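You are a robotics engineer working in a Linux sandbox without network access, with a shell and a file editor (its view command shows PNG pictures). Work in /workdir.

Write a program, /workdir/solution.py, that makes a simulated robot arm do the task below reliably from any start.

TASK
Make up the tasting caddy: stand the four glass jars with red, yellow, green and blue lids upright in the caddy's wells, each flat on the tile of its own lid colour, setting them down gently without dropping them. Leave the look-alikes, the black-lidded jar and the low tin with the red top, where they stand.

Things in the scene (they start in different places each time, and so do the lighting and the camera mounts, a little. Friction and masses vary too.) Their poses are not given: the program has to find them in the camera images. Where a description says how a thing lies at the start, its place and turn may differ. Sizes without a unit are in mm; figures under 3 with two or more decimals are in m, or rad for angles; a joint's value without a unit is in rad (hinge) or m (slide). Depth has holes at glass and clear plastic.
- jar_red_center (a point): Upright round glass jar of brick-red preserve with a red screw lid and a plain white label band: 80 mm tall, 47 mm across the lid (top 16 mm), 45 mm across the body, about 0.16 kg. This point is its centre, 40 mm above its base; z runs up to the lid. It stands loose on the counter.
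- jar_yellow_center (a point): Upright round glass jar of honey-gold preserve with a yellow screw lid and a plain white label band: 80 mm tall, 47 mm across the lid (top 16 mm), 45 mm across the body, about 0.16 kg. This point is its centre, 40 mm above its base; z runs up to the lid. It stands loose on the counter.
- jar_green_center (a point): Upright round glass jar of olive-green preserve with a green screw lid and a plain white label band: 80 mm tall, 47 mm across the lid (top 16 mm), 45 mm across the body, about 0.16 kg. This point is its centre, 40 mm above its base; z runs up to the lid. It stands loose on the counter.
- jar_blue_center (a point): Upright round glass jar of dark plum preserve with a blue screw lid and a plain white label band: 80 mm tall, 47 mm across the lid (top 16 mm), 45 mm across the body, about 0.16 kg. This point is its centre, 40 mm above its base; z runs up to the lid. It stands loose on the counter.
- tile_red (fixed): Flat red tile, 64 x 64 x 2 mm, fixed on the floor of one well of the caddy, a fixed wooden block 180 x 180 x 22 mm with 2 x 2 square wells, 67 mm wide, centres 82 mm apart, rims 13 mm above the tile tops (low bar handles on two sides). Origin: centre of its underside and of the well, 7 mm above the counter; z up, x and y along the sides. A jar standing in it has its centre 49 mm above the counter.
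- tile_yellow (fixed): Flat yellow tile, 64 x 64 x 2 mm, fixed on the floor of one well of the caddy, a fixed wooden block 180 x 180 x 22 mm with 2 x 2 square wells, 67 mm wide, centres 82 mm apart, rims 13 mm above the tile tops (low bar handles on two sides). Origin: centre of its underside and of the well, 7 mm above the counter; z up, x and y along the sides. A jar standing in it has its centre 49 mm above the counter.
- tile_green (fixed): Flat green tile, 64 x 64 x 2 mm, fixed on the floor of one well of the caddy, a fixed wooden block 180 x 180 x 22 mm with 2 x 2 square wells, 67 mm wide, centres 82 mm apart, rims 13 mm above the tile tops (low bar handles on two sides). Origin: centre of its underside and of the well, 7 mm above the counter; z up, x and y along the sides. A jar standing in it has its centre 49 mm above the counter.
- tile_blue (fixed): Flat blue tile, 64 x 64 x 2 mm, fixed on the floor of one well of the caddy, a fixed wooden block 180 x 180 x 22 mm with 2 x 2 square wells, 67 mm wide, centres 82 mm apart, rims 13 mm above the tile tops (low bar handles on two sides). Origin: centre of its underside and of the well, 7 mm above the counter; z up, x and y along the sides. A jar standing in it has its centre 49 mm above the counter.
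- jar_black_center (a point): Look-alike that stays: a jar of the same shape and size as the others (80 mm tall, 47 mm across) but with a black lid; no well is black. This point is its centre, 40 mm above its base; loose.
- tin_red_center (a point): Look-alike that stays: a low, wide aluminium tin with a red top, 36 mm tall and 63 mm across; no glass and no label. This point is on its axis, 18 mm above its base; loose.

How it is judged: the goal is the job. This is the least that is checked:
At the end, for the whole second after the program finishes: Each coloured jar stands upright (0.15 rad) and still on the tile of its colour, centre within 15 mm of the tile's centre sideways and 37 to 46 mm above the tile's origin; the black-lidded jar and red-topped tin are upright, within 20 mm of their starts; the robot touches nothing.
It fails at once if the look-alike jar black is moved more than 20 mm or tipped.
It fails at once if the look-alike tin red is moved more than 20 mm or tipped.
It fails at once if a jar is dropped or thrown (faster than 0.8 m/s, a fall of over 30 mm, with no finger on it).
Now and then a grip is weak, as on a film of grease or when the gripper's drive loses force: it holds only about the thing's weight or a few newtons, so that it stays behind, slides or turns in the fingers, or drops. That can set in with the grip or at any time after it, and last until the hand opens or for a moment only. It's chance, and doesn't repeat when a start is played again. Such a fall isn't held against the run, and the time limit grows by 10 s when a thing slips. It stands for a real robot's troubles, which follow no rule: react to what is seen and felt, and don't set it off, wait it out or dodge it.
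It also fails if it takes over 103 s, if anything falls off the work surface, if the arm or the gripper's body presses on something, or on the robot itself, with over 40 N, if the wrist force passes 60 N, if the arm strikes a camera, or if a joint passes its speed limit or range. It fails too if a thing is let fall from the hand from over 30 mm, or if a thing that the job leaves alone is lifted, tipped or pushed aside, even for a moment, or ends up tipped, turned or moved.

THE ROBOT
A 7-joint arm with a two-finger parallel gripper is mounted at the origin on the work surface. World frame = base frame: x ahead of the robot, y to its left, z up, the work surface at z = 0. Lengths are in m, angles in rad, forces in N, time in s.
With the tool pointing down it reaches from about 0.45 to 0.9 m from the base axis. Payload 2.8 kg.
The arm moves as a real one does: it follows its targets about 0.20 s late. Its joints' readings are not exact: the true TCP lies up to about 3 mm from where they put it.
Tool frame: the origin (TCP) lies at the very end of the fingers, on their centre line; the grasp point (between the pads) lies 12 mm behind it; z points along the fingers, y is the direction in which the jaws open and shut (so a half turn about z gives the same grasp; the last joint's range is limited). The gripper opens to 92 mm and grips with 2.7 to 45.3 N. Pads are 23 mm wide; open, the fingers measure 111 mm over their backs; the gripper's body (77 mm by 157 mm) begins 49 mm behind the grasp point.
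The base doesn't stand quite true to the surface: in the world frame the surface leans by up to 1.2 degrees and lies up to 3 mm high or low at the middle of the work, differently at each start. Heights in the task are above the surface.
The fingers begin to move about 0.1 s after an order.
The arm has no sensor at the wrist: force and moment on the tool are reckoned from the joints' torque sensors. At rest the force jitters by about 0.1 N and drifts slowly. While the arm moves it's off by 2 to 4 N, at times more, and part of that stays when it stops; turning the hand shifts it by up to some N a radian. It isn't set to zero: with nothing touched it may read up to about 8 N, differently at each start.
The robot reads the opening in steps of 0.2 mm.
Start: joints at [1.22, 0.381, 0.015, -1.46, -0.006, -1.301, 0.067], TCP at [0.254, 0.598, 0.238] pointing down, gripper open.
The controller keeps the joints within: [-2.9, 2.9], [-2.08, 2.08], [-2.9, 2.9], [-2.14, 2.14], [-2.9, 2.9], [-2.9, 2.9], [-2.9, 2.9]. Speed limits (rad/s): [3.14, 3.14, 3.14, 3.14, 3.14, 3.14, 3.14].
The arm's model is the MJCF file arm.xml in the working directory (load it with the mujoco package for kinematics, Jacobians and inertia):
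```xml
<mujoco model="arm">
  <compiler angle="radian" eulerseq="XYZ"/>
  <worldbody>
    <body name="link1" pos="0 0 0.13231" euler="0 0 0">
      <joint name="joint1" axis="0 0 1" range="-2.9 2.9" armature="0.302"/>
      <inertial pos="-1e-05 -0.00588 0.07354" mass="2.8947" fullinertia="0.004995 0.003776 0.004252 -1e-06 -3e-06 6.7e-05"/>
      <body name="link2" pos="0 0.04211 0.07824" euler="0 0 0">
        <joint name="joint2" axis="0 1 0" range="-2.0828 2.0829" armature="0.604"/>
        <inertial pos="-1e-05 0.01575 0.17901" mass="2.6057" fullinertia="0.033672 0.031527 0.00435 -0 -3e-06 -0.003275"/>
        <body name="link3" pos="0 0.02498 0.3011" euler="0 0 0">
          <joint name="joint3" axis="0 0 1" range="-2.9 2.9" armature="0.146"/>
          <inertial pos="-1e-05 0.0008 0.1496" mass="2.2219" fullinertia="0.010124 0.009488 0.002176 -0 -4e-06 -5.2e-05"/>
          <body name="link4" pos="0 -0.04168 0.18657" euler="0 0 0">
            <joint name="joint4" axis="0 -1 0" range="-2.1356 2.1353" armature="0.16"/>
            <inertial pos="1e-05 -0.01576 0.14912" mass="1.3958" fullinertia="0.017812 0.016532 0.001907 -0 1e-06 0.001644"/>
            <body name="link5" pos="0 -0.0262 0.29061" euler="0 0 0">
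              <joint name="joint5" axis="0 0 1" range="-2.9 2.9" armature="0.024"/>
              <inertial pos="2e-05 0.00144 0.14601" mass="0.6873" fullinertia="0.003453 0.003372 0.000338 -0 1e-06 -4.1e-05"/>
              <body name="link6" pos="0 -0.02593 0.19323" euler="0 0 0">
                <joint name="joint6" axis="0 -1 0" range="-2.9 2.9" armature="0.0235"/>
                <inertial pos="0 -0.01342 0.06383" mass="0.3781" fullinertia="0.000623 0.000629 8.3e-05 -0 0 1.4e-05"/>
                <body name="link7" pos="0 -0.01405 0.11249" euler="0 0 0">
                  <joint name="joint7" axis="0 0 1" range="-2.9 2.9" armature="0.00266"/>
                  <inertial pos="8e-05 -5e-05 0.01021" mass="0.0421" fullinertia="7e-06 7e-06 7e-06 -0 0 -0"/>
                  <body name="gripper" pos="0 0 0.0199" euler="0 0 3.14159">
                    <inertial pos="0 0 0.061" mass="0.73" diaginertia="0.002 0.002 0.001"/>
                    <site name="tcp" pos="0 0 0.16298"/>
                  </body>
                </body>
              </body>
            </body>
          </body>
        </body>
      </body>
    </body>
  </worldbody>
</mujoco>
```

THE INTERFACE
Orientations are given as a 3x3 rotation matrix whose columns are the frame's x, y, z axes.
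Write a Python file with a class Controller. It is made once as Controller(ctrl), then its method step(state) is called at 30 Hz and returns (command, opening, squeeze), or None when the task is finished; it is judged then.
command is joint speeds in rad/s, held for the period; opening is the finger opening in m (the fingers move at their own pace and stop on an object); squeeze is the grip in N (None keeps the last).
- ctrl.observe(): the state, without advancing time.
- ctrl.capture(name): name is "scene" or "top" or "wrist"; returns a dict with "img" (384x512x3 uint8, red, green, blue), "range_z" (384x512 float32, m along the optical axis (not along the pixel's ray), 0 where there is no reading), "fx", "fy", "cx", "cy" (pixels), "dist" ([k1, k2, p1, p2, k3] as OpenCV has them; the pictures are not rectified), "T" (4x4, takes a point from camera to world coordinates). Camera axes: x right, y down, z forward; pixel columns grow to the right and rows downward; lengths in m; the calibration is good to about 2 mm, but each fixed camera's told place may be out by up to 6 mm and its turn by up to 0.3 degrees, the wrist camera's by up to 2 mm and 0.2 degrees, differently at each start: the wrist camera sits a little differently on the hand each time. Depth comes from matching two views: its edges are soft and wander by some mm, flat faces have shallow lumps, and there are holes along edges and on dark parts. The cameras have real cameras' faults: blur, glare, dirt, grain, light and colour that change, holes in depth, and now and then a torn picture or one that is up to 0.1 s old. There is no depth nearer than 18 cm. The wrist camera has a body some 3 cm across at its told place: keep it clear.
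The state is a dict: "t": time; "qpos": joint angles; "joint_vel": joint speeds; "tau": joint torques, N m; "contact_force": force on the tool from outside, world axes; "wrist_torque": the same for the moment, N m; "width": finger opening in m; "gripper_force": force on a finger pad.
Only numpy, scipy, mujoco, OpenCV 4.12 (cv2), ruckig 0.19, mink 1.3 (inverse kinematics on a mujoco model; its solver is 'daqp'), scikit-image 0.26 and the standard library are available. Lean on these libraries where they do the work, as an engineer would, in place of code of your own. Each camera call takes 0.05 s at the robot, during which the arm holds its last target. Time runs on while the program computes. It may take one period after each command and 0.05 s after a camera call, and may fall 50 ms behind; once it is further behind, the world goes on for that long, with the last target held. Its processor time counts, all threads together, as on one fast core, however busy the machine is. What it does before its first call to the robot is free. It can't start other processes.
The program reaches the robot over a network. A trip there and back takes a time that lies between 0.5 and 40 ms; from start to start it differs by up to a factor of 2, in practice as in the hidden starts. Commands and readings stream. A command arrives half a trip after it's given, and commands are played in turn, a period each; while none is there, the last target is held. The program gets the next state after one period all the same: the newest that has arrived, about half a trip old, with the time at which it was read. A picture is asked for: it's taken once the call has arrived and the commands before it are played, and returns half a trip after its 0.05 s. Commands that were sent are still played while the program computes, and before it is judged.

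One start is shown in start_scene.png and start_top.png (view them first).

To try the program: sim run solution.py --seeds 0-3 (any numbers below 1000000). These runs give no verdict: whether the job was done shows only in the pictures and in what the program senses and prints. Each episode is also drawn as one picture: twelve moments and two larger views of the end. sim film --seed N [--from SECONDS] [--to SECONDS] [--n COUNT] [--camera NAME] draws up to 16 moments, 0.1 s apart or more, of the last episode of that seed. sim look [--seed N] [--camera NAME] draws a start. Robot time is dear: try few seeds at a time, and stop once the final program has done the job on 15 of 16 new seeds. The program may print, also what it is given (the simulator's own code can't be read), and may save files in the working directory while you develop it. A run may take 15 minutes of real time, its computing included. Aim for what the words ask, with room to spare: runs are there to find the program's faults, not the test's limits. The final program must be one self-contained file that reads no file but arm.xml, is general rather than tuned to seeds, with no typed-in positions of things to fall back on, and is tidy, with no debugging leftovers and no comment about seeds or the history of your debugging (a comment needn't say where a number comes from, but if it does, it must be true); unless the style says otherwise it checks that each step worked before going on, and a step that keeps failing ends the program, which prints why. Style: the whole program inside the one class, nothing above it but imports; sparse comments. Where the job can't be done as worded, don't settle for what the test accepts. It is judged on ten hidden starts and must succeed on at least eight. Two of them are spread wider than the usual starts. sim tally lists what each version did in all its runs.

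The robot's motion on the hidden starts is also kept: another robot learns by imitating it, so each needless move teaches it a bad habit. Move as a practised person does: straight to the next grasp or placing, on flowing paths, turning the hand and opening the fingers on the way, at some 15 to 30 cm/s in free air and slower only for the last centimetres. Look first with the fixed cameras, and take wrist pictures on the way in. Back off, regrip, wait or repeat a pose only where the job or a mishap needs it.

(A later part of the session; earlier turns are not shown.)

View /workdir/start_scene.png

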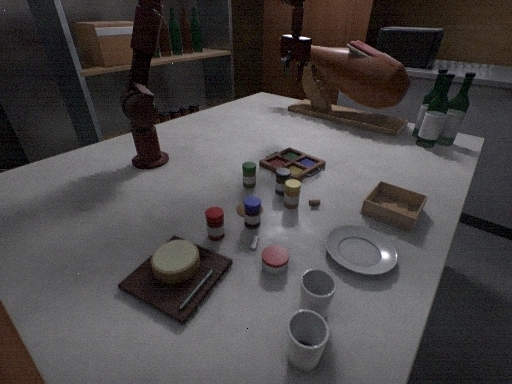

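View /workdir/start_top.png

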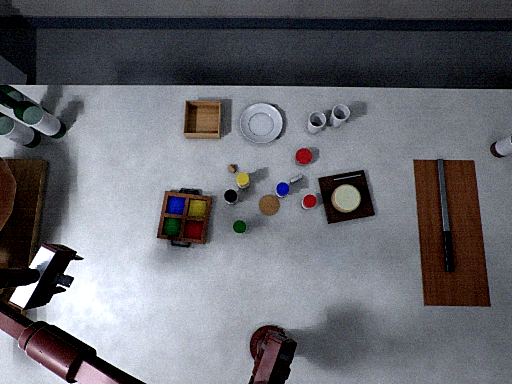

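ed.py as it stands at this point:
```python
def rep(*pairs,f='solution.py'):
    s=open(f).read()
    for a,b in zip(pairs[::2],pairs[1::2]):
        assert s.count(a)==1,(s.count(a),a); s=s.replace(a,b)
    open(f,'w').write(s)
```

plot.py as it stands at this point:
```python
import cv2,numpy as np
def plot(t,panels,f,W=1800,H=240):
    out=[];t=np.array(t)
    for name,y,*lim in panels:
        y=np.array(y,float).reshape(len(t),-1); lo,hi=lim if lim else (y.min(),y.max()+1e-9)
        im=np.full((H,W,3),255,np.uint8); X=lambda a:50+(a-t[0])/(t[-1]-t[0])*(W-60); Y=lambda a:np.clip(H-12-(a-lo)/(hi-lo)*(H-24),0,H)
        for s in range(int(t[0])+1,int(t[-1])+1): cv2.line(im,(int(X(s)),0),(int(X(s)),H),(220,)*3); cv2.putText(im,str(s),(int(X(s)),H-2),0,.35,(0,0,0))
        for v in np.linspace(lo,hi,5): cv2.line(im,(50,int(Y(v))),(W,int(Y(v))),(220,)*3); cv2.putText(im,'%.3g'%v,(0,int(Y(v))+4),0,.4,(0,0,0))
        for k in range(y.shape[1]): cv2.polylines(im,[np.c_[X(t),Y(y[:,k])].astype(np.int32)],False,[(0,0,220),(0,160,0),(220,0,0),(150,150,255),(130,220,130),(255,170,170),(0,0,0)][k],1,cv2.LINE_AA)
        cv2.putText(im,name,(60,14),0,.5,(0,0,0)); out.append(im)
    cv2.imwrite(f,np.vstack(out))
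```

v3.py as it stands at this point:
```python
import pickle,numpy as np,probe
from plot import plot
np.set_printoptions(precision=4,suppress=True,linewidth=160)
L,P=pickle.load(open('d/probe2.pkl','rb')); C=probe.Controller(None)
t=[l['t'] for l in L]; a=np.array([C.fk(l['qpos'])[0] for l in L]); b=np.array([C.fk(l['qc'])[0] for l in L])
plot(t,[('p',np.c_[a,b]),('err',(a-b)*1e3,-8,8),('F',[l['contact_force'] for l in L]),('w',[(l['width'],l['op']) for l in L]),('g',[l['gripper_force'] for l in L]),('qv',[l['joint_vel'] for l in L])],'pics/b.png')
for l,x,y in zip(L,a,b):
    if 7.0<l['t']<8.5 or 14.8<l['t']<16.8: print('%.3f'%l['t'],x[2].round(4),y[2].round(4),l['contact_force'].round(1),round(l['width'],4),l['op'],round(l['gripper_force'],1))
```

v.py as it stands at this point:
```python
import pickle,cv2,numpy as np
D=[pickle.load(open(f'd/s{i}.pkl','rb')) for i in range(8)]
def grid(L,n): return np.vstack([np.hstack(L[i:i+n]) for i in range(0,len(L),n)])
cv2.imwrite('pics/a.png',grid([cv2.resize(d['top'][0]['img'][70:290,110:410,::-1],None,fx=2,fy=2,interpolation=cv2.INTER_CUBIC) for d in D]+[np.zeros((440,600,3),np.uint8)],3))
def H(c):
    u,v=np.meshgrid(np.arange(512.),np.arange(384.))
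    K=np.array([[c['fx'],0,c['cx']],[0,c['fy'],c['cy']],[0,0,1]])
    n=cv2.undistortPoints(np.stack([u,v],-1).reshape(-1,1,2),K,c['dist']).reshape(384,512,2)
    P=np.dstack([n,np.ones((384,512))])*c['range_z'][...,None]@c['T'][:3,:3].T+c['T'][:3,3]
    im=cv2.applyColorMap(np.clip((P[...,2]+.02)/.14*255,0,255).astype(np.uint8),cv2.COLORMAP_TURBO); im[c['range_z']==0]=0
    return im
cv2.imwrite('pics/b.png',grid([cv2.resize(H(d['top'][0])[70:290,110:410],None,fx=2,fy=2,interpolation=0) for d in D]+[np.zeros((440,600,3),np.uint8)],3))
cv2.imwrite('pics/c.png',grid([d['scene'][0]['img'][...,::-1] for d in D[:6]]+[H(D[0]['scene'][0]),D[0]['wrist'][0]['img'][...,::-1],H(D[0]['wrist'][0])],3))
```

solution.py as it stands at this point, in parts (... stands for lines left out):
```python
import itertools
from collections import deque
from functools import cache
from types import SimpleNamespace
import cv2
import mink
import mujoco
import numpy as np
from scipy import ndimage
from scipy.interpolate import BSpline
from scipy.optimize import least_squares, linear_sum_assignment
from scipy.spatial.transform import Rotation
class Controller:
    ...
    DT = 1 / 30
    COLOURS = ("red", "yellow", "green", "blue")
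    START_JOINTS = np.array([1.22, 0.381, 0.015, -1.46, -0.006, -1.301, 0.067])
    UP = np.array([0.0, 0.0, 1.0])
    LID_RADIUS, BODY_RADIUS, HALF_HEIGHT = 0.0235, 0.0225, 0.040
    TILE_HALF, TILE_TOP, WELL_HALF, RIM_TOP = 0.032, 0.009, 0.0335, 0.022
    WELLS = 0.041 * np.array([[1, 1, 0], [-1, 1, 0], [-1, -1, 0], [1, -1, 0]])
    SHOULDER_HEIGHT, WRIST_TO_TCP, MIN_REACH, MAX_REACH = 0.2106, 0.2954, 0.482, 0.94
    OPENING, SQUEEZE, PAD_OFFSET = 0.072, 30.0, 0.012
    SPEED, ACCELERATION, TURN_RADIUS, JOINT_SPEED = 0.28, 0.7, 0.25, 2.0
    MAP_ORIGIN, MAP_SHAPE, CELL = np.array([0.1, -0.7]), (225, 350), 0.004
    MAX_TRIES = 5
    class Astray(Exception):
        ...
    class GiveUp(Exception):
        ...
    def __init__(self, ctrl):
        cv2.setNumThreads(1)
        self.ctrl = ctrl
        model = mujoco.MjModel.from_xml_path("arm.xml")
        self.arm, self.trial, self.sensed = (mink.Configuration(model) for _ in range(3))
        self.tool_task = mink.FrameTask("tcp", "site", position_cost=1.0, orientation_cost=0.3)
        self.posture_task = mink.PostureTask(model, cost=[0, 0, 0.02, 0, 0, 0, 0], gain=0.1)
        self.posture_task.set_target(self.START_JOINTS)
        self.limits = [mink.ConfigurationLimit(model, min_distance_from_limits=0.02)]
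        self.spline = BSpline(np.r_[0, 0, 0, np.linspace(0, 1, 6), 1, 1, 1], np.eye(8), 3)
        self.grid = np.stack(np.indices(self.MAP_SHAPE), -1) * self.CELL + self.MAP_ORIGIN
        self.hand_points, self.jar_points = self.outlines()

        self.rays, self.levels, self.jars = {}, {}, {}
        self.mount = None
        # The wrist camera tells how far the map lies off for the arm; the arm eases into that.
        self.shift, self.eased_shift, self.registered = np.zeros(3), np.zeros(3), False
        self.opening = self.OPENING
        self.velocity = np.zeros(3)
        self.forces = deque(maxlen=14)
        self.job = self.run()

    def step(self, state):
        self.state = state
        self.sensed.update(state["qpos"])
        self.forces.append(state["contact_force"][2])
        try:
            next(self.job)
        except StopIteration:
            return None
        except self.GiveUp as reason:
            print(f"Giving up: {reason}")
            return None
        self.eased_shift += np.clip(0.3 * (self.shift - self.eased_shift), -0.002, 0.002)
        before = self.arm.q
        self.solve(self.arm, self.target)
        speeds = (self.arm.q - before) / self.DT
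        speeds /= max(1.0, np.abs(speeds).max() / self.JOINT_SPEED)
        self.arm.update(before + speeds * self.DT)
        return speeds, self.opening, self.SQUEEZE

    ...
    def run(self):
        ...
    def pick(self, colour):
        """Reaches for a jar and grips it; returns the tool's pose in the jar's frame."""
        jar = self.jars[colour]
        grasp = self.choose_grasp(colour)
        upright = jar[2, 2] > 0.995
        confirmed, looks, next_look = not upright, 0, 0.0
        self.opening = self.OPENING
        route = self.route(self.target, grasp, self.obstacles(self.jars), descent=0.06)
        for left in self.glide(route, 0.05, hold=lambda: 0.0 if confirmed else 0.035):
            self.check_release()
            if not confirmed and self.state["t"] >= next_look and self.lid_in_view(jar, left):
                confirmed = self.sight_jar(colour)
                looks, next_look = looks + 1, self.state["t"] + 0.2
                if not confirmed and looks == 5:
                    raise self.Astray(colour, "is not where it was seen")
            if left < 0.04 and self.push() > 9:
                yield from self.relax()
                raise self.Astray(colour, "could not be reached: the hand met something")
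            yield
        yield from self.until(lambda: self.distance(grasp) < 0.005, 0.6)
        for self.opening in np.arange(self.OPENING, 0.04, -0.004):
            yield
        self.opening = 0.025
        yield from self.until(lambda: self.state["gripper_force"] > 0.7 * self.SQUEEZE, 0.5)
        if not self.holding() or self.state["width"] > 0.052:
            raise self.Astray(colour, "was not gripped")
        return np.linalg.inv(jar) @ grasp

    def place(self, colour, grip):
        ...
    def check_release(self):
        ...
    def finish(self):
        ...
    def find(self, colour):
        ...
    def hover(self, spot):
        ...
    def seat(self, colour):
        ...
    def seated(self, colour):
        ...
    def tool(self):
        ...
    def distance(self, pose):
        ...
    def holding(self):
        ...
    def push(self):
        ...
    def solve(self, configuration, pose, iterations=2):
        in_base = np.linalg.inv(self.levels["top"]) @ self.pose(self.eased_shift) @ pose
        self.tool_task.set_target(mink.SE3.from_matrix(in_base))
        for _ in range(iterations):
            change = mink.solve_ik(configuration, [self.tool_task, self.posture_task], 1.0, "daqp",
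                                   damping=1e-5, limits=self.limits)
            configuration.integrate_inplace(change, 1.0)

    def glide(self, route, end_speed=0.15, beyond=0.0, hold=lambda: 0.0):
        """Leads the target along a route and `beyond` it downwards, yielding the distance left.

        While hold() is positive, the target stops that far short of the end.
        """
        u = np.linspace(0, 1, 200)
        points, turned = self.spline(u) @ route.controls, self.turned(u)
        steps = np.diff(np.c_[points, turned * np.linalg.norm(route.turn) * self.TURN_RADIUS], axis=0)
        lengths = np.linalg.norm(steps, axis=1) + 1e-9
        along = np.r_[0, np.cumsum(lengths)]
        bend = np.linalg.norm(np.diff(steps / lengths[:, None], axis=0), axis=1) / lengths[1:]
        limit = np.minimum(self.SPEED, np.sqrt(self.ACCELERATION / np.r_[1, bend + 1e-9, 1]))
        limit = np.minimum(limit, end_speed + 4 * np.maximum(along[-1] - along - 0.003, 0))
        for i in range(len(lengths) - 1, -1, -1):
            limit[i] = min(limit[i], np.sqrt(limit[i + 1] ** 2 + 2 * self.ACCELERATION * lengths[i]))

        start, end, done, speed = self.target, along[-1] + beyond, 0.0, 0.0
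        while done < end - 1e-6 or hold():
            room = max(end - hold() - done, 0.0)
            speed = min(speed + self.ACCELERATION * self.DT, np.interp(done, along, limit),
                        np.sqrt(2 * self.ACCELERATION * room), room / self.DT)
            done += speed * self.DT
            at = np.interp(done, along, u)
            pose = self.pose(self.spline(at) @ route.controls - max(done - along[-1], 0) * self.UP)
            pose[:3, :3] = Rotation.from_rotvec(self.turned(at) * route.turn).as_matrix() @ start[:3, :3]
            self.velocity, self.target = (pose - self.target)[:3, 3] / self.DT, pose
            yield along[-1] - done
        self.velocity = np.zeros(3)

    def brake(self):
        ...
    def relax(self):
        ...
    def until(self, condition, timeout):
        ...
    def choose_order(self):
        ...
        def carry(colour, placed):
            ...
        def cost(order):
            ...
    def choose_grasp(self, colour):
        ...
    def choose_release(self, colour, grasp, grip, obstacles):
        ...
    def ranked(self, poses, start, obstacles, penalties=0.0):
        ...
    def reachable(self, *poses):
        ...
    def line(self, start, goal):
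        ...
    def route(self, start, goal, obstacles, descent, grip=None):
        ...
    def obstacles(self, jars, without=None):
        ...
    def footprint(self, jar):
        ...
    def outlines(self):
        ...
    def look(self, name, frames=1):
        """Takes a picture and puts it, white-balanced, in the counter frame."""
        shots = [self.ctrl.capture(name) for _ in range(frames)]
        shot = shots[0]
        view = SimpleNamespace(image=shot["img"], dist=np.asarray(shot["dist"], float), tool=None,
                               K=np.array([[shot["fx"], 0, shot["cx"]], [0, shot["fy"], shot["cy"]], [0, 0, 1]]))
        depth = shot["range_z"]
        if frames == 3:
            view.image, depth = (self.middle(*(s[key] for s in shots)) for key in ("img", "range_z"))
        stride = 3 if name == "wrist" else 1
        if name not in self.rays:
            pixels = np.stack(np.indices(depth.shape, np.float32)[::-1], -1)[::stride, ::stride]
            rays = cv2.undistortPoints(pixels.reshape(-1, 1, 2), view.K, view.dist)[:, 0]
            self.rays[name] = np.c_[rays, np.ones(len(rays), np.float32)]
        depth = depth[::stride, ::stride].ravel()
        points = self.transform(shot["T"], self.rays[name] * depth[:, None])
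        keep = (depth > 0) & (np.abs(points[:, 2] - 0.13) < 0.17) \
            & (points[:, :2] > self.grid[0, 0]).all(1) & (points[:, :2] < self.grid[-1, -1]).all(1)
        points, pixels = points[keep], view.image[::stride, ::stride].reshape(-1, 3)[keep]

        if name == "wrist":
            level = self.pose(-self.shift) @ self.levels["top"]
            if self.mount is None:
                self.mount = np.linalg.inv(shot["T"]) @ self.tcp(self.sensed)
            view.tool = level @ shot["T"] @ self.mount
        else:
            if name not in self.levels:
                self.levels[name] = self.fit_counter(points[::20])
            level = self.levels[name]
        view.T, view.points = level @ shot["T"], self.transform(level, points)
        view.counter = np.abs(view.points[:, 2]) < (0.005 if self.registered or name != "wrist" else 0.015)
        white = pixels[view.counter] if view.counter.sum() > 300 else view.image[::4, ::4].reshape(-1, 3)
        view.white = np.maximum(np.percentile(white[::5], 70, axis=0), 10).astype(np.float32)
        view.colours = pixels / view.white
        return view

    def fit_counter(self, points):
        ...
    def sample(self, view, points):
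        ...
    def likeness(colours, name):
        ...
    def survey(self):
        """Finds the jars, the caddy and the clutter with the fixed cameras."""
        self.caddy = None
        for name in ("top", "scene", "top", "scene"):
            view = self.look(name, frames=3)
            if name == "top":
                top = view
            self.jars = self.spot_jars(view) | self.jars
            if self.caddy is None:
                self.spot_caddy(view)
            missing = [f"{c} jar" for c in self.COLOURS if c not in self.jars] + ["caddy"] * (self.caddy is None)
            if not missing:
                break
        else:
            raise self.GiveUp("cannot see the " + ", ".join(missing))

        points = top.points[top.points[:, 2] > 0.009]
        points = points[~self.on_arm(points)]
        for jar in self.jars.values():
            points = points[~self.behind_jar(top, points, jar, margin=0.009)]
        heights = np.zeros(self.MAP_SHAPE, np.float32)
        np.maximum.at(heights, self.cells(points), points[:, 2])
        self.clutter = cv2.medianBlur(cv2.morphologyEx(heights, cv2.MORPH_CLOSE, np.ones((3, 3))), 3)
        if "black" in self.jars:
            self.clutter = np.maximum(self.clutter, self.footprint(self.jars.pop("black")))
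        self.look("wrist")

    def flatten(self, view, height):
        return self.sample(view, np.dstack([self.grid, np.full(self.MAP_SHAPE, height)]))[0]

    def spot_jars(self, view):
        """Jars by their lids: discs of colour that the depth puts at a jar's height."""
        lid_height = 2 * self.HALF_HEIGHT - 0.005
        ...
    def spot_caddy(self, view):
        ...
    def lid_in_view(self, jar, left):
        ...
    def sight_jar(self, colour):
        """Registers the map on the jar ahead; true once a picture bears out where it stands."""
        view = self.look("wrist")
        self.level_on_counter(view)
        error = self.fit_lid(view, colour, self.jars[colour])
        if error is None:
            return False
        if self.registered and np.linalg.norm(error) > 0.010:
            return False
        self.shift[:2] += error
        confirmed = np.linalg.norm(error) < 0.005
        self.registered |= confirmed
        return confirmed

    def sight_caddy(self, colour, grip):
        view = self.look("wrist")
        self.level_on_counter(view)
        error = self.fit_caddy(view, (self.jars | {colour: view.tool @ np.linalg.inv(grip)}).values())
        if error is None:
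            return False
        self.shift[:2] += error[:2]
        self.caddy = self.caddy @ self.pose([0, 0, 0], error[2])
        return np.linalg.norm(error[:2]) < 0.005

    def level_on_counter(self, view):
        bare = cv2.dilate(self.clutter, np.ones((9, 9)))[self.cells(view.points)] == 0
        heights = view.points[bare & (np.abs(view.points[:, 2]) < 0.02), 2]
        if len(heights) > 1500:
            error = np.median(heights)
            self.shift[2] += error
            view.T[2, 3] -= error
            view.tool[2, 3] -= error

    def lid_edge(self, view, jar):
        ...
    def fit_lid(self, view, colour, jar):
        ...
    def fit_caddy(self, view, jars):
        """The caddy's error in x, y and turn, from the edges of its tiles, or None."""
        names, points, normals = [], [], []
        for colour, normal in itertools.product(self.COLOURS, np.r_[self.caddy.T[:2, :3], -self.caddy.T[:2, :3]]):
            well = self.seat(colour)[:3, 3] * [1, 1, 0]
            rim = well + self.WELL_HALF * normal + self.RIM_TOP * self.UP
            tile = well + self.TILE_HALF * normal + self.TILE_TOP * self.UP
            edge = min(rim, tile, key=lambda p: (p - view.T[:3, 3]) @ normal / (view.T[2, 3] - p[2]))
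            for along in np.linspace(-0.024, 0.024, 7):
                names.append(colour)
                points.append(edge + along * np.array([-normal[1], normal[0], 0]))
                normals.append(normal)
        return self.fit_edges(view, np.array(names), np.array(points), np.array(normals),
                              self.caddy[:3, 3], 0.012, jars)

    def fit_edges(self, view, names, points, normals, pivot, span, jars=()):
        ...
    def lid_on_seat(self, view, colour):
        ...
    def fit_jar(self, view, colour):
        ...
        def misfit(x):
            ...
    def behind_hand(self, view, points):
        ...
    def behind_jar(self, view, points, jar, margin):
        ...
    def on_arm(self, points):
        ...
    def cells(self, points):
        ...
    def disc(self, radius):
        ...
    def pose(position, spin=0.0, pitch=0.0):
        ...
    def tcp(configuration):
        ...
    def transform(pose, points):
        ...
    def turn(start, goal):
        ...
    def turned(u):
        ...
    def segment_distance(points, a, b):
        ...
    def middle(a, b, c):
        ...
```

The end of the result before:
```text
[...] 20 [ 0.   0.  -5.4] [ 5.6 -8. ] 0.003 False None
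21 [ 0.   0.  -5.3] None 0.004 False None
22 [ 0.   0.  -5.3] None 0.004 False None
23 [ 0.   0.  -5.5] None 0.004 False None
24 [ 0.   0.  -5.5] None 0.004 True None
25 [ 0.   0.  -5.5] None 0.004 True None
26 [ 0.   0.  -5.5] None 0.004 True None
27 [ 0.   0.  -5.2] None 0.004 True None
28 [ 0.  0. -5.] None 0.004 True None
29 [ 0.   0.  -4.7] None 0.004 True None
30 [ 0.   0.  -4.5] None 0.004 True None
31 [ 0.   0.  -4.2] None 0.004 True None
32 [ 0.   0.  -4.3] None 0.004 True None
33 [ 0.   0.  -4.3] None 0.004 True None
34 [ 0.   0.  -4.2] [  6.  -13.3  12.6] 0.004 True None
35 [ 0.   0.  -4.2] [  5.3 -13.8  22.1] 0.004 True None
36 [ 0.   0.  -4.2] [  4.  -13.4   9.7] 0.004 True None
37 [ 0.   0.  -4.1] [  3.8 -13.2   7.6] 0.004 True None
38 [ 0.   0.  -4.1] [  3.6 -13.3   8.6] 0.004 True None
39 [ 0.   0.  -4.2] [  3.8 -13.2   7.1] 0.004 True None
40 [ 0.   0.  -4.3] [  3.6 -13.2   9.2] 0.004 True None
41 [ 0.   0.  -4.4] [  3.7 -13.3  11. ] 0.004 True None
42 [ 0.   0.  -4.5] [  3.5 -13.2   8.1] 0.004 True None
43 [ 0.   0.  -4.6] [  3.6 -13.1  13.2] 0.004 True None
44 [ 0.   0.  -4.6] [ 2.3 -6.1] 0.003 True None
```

```bash
cd /workdir; python3 - <<'E'
from ed import rep
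rep('''        # The wrist camera tells how far the map lies off for the arm; the arm eases into that.
        self.shift, self.eased_shift, self.registered = np.zeros(3), np.zeros(3), False
''','''        # The wrist camera shifts the map as a whole, and nudges the end of the current route.
        self.shift, self.registered = np.zeros(3), False
        self.nudge, self.off_route = np.zeros(3), np.zeros(3)
''',
'''        self.eased_shift += np.clip(0.3 * (self.shift - self.eased_shift), -0.002, 0.002)
''','','self.pose(self.eased_shift)','self.pose(self.shift)',
'''        while done < end - 1e-6 or hold():
''','''        self.nudge, self.off_route = np.zeros(3), np.zeros(3)
        while done < end - 1e-6 or hold():
            self.off_route += np.clip(0.3 * (self.nudge - self.off_route), -0.002, 0.002)
''',
'''            pose = self.pose(self.spline(at) @ route.controls - max(done - along[-1], 0) * self.UP)
''','''            pose = self.pose(self.spline(at) @ route.controls + self.off_route - max(done - along[-1], 0) * self.UP)
''',
'''        upright = jar[2, 2] > 0.995
''','''        upright = jar[2, 2] > 0.995
''',
'self.distance(grasp) < 0.005, 0.6','self.distance(self.target) < 0.010, 0.6',
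'''        if self.registered and np.linalg.norm(error) > 0.010:
            return False
        self.shift[:2] += error
''','''        if self.registered:
            self.nudge[:2] += error
            self.jars[colour] = self.pose([*error, 0]) @ self.jars[colour]
        else:
            self.shift_map(np.r_[error, 0])
''','"""Registers the map on the jar ahead;','"""Corrects the aim at the jar ahead;',
'''        self.shift[:2] += error[:2]
        self.caddy = self.caddy @ self.pose([0, 0, 0], error[2])
        return np.linalg.norm(error[:2]) < 0.005
''','''        before = self.seat(colour)
        self.caddy = self.pose([*error[:2], 0]) @ self.caddy @ self.pose([0, 0, 0], error[2])
        self.nudge += (self.seat(colour) - before)[:3, 3]
        return np.linalg.norm(error[:2]) < 0.004

    def shift_map(self, error):
        self.shift += error
        self.off_route -= error
        self.target = self.pose(-error) @ self.target
''','''            self.shift[2] += error
''','''            self.shift_map(error * self.UP)
''','self.caddy[:3, 3], 0.012, jars','self.caddy[:3, 3], 0.014, jars',
'''        self.caddy = None
        for name in ("top", "scene", "top", "scene"):
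            view = self.look(name, frames=3)
            if name == "top":
                top = view
            self.jars = self.spot_jars(view) | self.jars
            if self.caddy is None:
                self.spot_caddy(view)
''','''        self.caddy = None
        for _ in range(3):
            top, scene = self.look("top", frames=3), self.look("scene")
            self.jars = self.spot_jars(top)
            self.align_scene(scene)
            if len(self.jars) <= len(self.COLOURS):
                self.jars = self.spot_jars(scene) | self.jars
            for view in (top, scene):
                if self.caddy is None:
                    self.spot_caddy(view)
''','''    def flatten(self''','''    def align_scene(self, view):
        """Makes the scene camera agree with the top camera on where the lids are."""
        lids = view.points[np.abs(view.points[:, 2] - 2 * self.HALF_HEIGHT) < 0.006, :2]
        offsets = [lids - jar[:2, 3] for jar in self.jars.values()]
        offsets = [o[np.linalg.norm(o, axis=1) < 0.042] for o in offsets]
        errors = [o.mean(0) for o in offsets if len(o) > 30]
        if errors:
            correction = self.pose([*-np.median(errors, 0), 0])
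            self.levels["scene"] = correction @ self.levels["scene"]
            view.T, view.points = correction @ view.T, self.transform(correction, view.points)

    def flatten(self''')
E
cat > devtail.py <<'E'

import pickle, time
np.set_printoptions(precision=1, suppress=True, linewidth=170)
Base = Controller
class Controller(Base):
    def __init__(s, ctrl):
        s.log, s.pics, s.real = [], [], ctrl
        super().__init__(SimpleNamespace(capture=s.cap))
    def cap(s, n):
        c = s.real.capture(n)
        ctx = {k: __import__('copy').deepcopy(getattr(s, k, None)) for k in ('jars','caddy','shift','levels','state','registered','target')}
        s.pics.append(dict(c, name=n, ctx=ctx)); return c
    def say(s, *a): s.notes.append(' '.join(map(str, ('%.1f' % s.state['t'],) + a)))
    notes = []
    def fit_lid(s, v, c, j):
        e = super().fit_lid(v, c, j); s.say('lid', c, None if e is None else e*1e3); return e
    def fit_caddy(s, v, j):
        e = super().fit_caddy(v, j); s.say('cad', None if e is None else e*1e3); return e
    def fit_jar(s, v, c):
        j = super().fit_jar(v, c); s.say('JAR', s.pics[-1]['name'], len(s.pics)-1, None if j is None else (j[:3,3]*1e3, j[:3,2]*100)); return j
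    def relax(s):
        s.say('touch z %.1f push %.1f' % (s.tool()[2,3]*1e3, s.push())); yield from super().relax()
    def pick(s, c):
        s.notes.append('\n'+c); return (yield from super().pick(c))
    def meddle(s, r): return r
    def step(s, st):
        try: r = super().step(st)
        except Exception:
            import traceback; print(traceback.format_exc()); r = None
        if r is not None:
            s.log.append(dict(st, tool=s.tool(), target=s.target, op=s.opening, cmd=r[0])); return s.meddle(r)
        f = 'd/r%d.pkl' % (time.time()*1e3 % 1e8)
        for p in s.pics: p['range_z'] = (p['range_z']*1e4).clip(0,65535).astype(np.uint16)
        pickle.dump((s.log, s.pics[:62], {k: getattr(s,k,None) for k in ('clutter','mount','well_of')}), open(f, 'wb'))
        g = [l['gripper_force'] for l in s.log if l['op'] < .03 and .04 < l['width'] < .0475]
        print(' | '.join(s.notes)); print(f, 'shift', s.shift*1e3, 'pics', len(s.pics), 'weak ticks', sum(x < 20 for x in g))
E
cat solution.py devtail.py > dev.py; timeout 1500 sim run dev.py --seeds 3-4
```

```text
seed 3: ran (28.03 s, 0.07 s of it while the program computed)
  peaks (forces smoothed over 0.04 s; joint_speed as a share of its limit): {'wrist_N': 13.91, 'joint_speed': 0.21}
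  printed:
    All four jars stand on their tiles.
    0.0 cad [ 0.2 -0.  -1.7] | 
    blue | 3.2 lid blue [0.8 5.3] | 3.5 lid blue [ 0.6 -1.6] | 6.4 cad [-2.  -5.5 -0.6] | 6.6 cad [-0.6  2.   9.4] | 7.5 touch z 61.5 push 7.6 | 
    yellow | 8.1 lid blue [0.4 1.6] | 9.0 lid yellow [-1.7 -4.2] | 11.3 cad [ 1.9 -0.8 -8.4] | 12.4 touch z 60.6 push 9.9 | 
    green | 13.0 lid yellow [2.3 2.9] | 14.1 lid green [-0.4 -1.9] | 17.4 cad [-1.7  0.3  7. ] | 18.4 touch z 60.9 push 7.7 | 
    red | 19.0 lid green [1.1 2.9] | 21.1 lid red None | 21.3 lid red [-0.6 -0. ] | 24.6 cad None | 24.8 cad None | 24.9 cad None | 25.8 touch z 61.4 push 8.4 | 26.3 lid red [2.7 4.7]
    d/r14669581.pkl shift [  1.4   3.7 -11.6] pics 23 weak ticks 0
seed 4: ran (28.66 s, 0.06 s of it while the program computed)
  peaks (forces smoothed over 0.04 s; joint_speed as a share of its limit): {'wrist_N': 7.86, 'joint_speed': 0.23}
  printed:
    All four jars stand on their tiles.
    0.0 cad [ -0.1   0.1 -21.5] | 
    yellow | 2.4 lid yellow [5.1 4.6] | 2.6 lid yellow [-0.1 -1.1] | 4.9 cad [-3.3 -0.5 -6.3] | 6.0 touch z 62.1 push 5.5 | 
    blue | 6.6 lid yellow [-1.7  0.7] | 9.1 lid blue [ 3.5 -1.7] | 12.7 cad [ 1.2  2.  -3.4] | 13.8 touch z 62.0 push 3.5 | 
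    green | 14.4 lid blue [-1.8  2.7] | 16.2 lid green [4.8 3.5] | 16.5 lid green [ 1.3 -4.3] | 19.4 cad [-1.3 -1.4  3.5] | 20.5 touch z 61.6 push 5.8 | 
    red | 21.1 lid green [-1.1 -0.1] | 22.6 lid red [ 4.  -0.4] | 25.4 cad [0.9 4.  5.2] | 25.5 cad [-0.  -1.8 -1.3] | 26.4 touch z 64.4 push 4.9 | 27.0 lid red [2.9 1.3]
    d/r14672087.pkl shift [ 5.   3.5 -1.9] pics 21 weak ticks 2
seed 3 drawn, picture: /workdir/pics/film_11_3.png
seed 4 drawn, picture: /workdir/pics/film_11_4.png
2 run
```

View /workdir/pics/film_11_4.png

```bash
cd /workdir; cat > show.py <<'E'
import pickle,sys,numpy as np,cv2
from plot import plot
L,P,X=pickle.load(open(sys.argv[1],'rb'))
t0,t1=(float(sys.argv[2]),float(sys.argv[3])) if len(sys.argv)>2 else (0,999)
L=[l for l in L if t0<=l['t']<=t1]
t=np.array([l['t'] for l in L]); a=np.array([l['tool'][:3,3] for l in L]); b=np.array([l['target'][:3,3] for l in L])
v=np.linalg.norm(np.gradient(a,axis=0),axis=1)/np.gradient(t)
plot(t,[('z',np.c_[a[:,2],b[:,2]]),('speed',v,0,.4),('F',[l['contact_force'] for l in L]),('w',[(l['width'],l['op']) for l in L]),('g',[l['gripper_force'] for l in L]),('cmd',[l['cmd'] for l in L])],'pics/b.png',H=200)
I=[]
for i,p in enumerate(P):
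    if i>4 and t0<=p['ctx']['state']['t']<=t1:
        im=p['img'][...,::-1].copy(); cv2.putText(im,'%d %.1f'%(i,p['ctx']['state']['t']),(5,25),0,.8,(0,255,0),2); I.append(cv2.resize(im,(384,288)))
I=I[:25]
while len(I)%5: I.append(I[0]*0)
cv2.imwrite('pics/a.png',np.vstack([np.hstack(I[i:i+5]) for i in range(0,len(I),5)]))
E
timeout 60 python3 show.py d/r14672087.pkl
```

View /workdir/pics/b.png

View /workdir/pics/a.png

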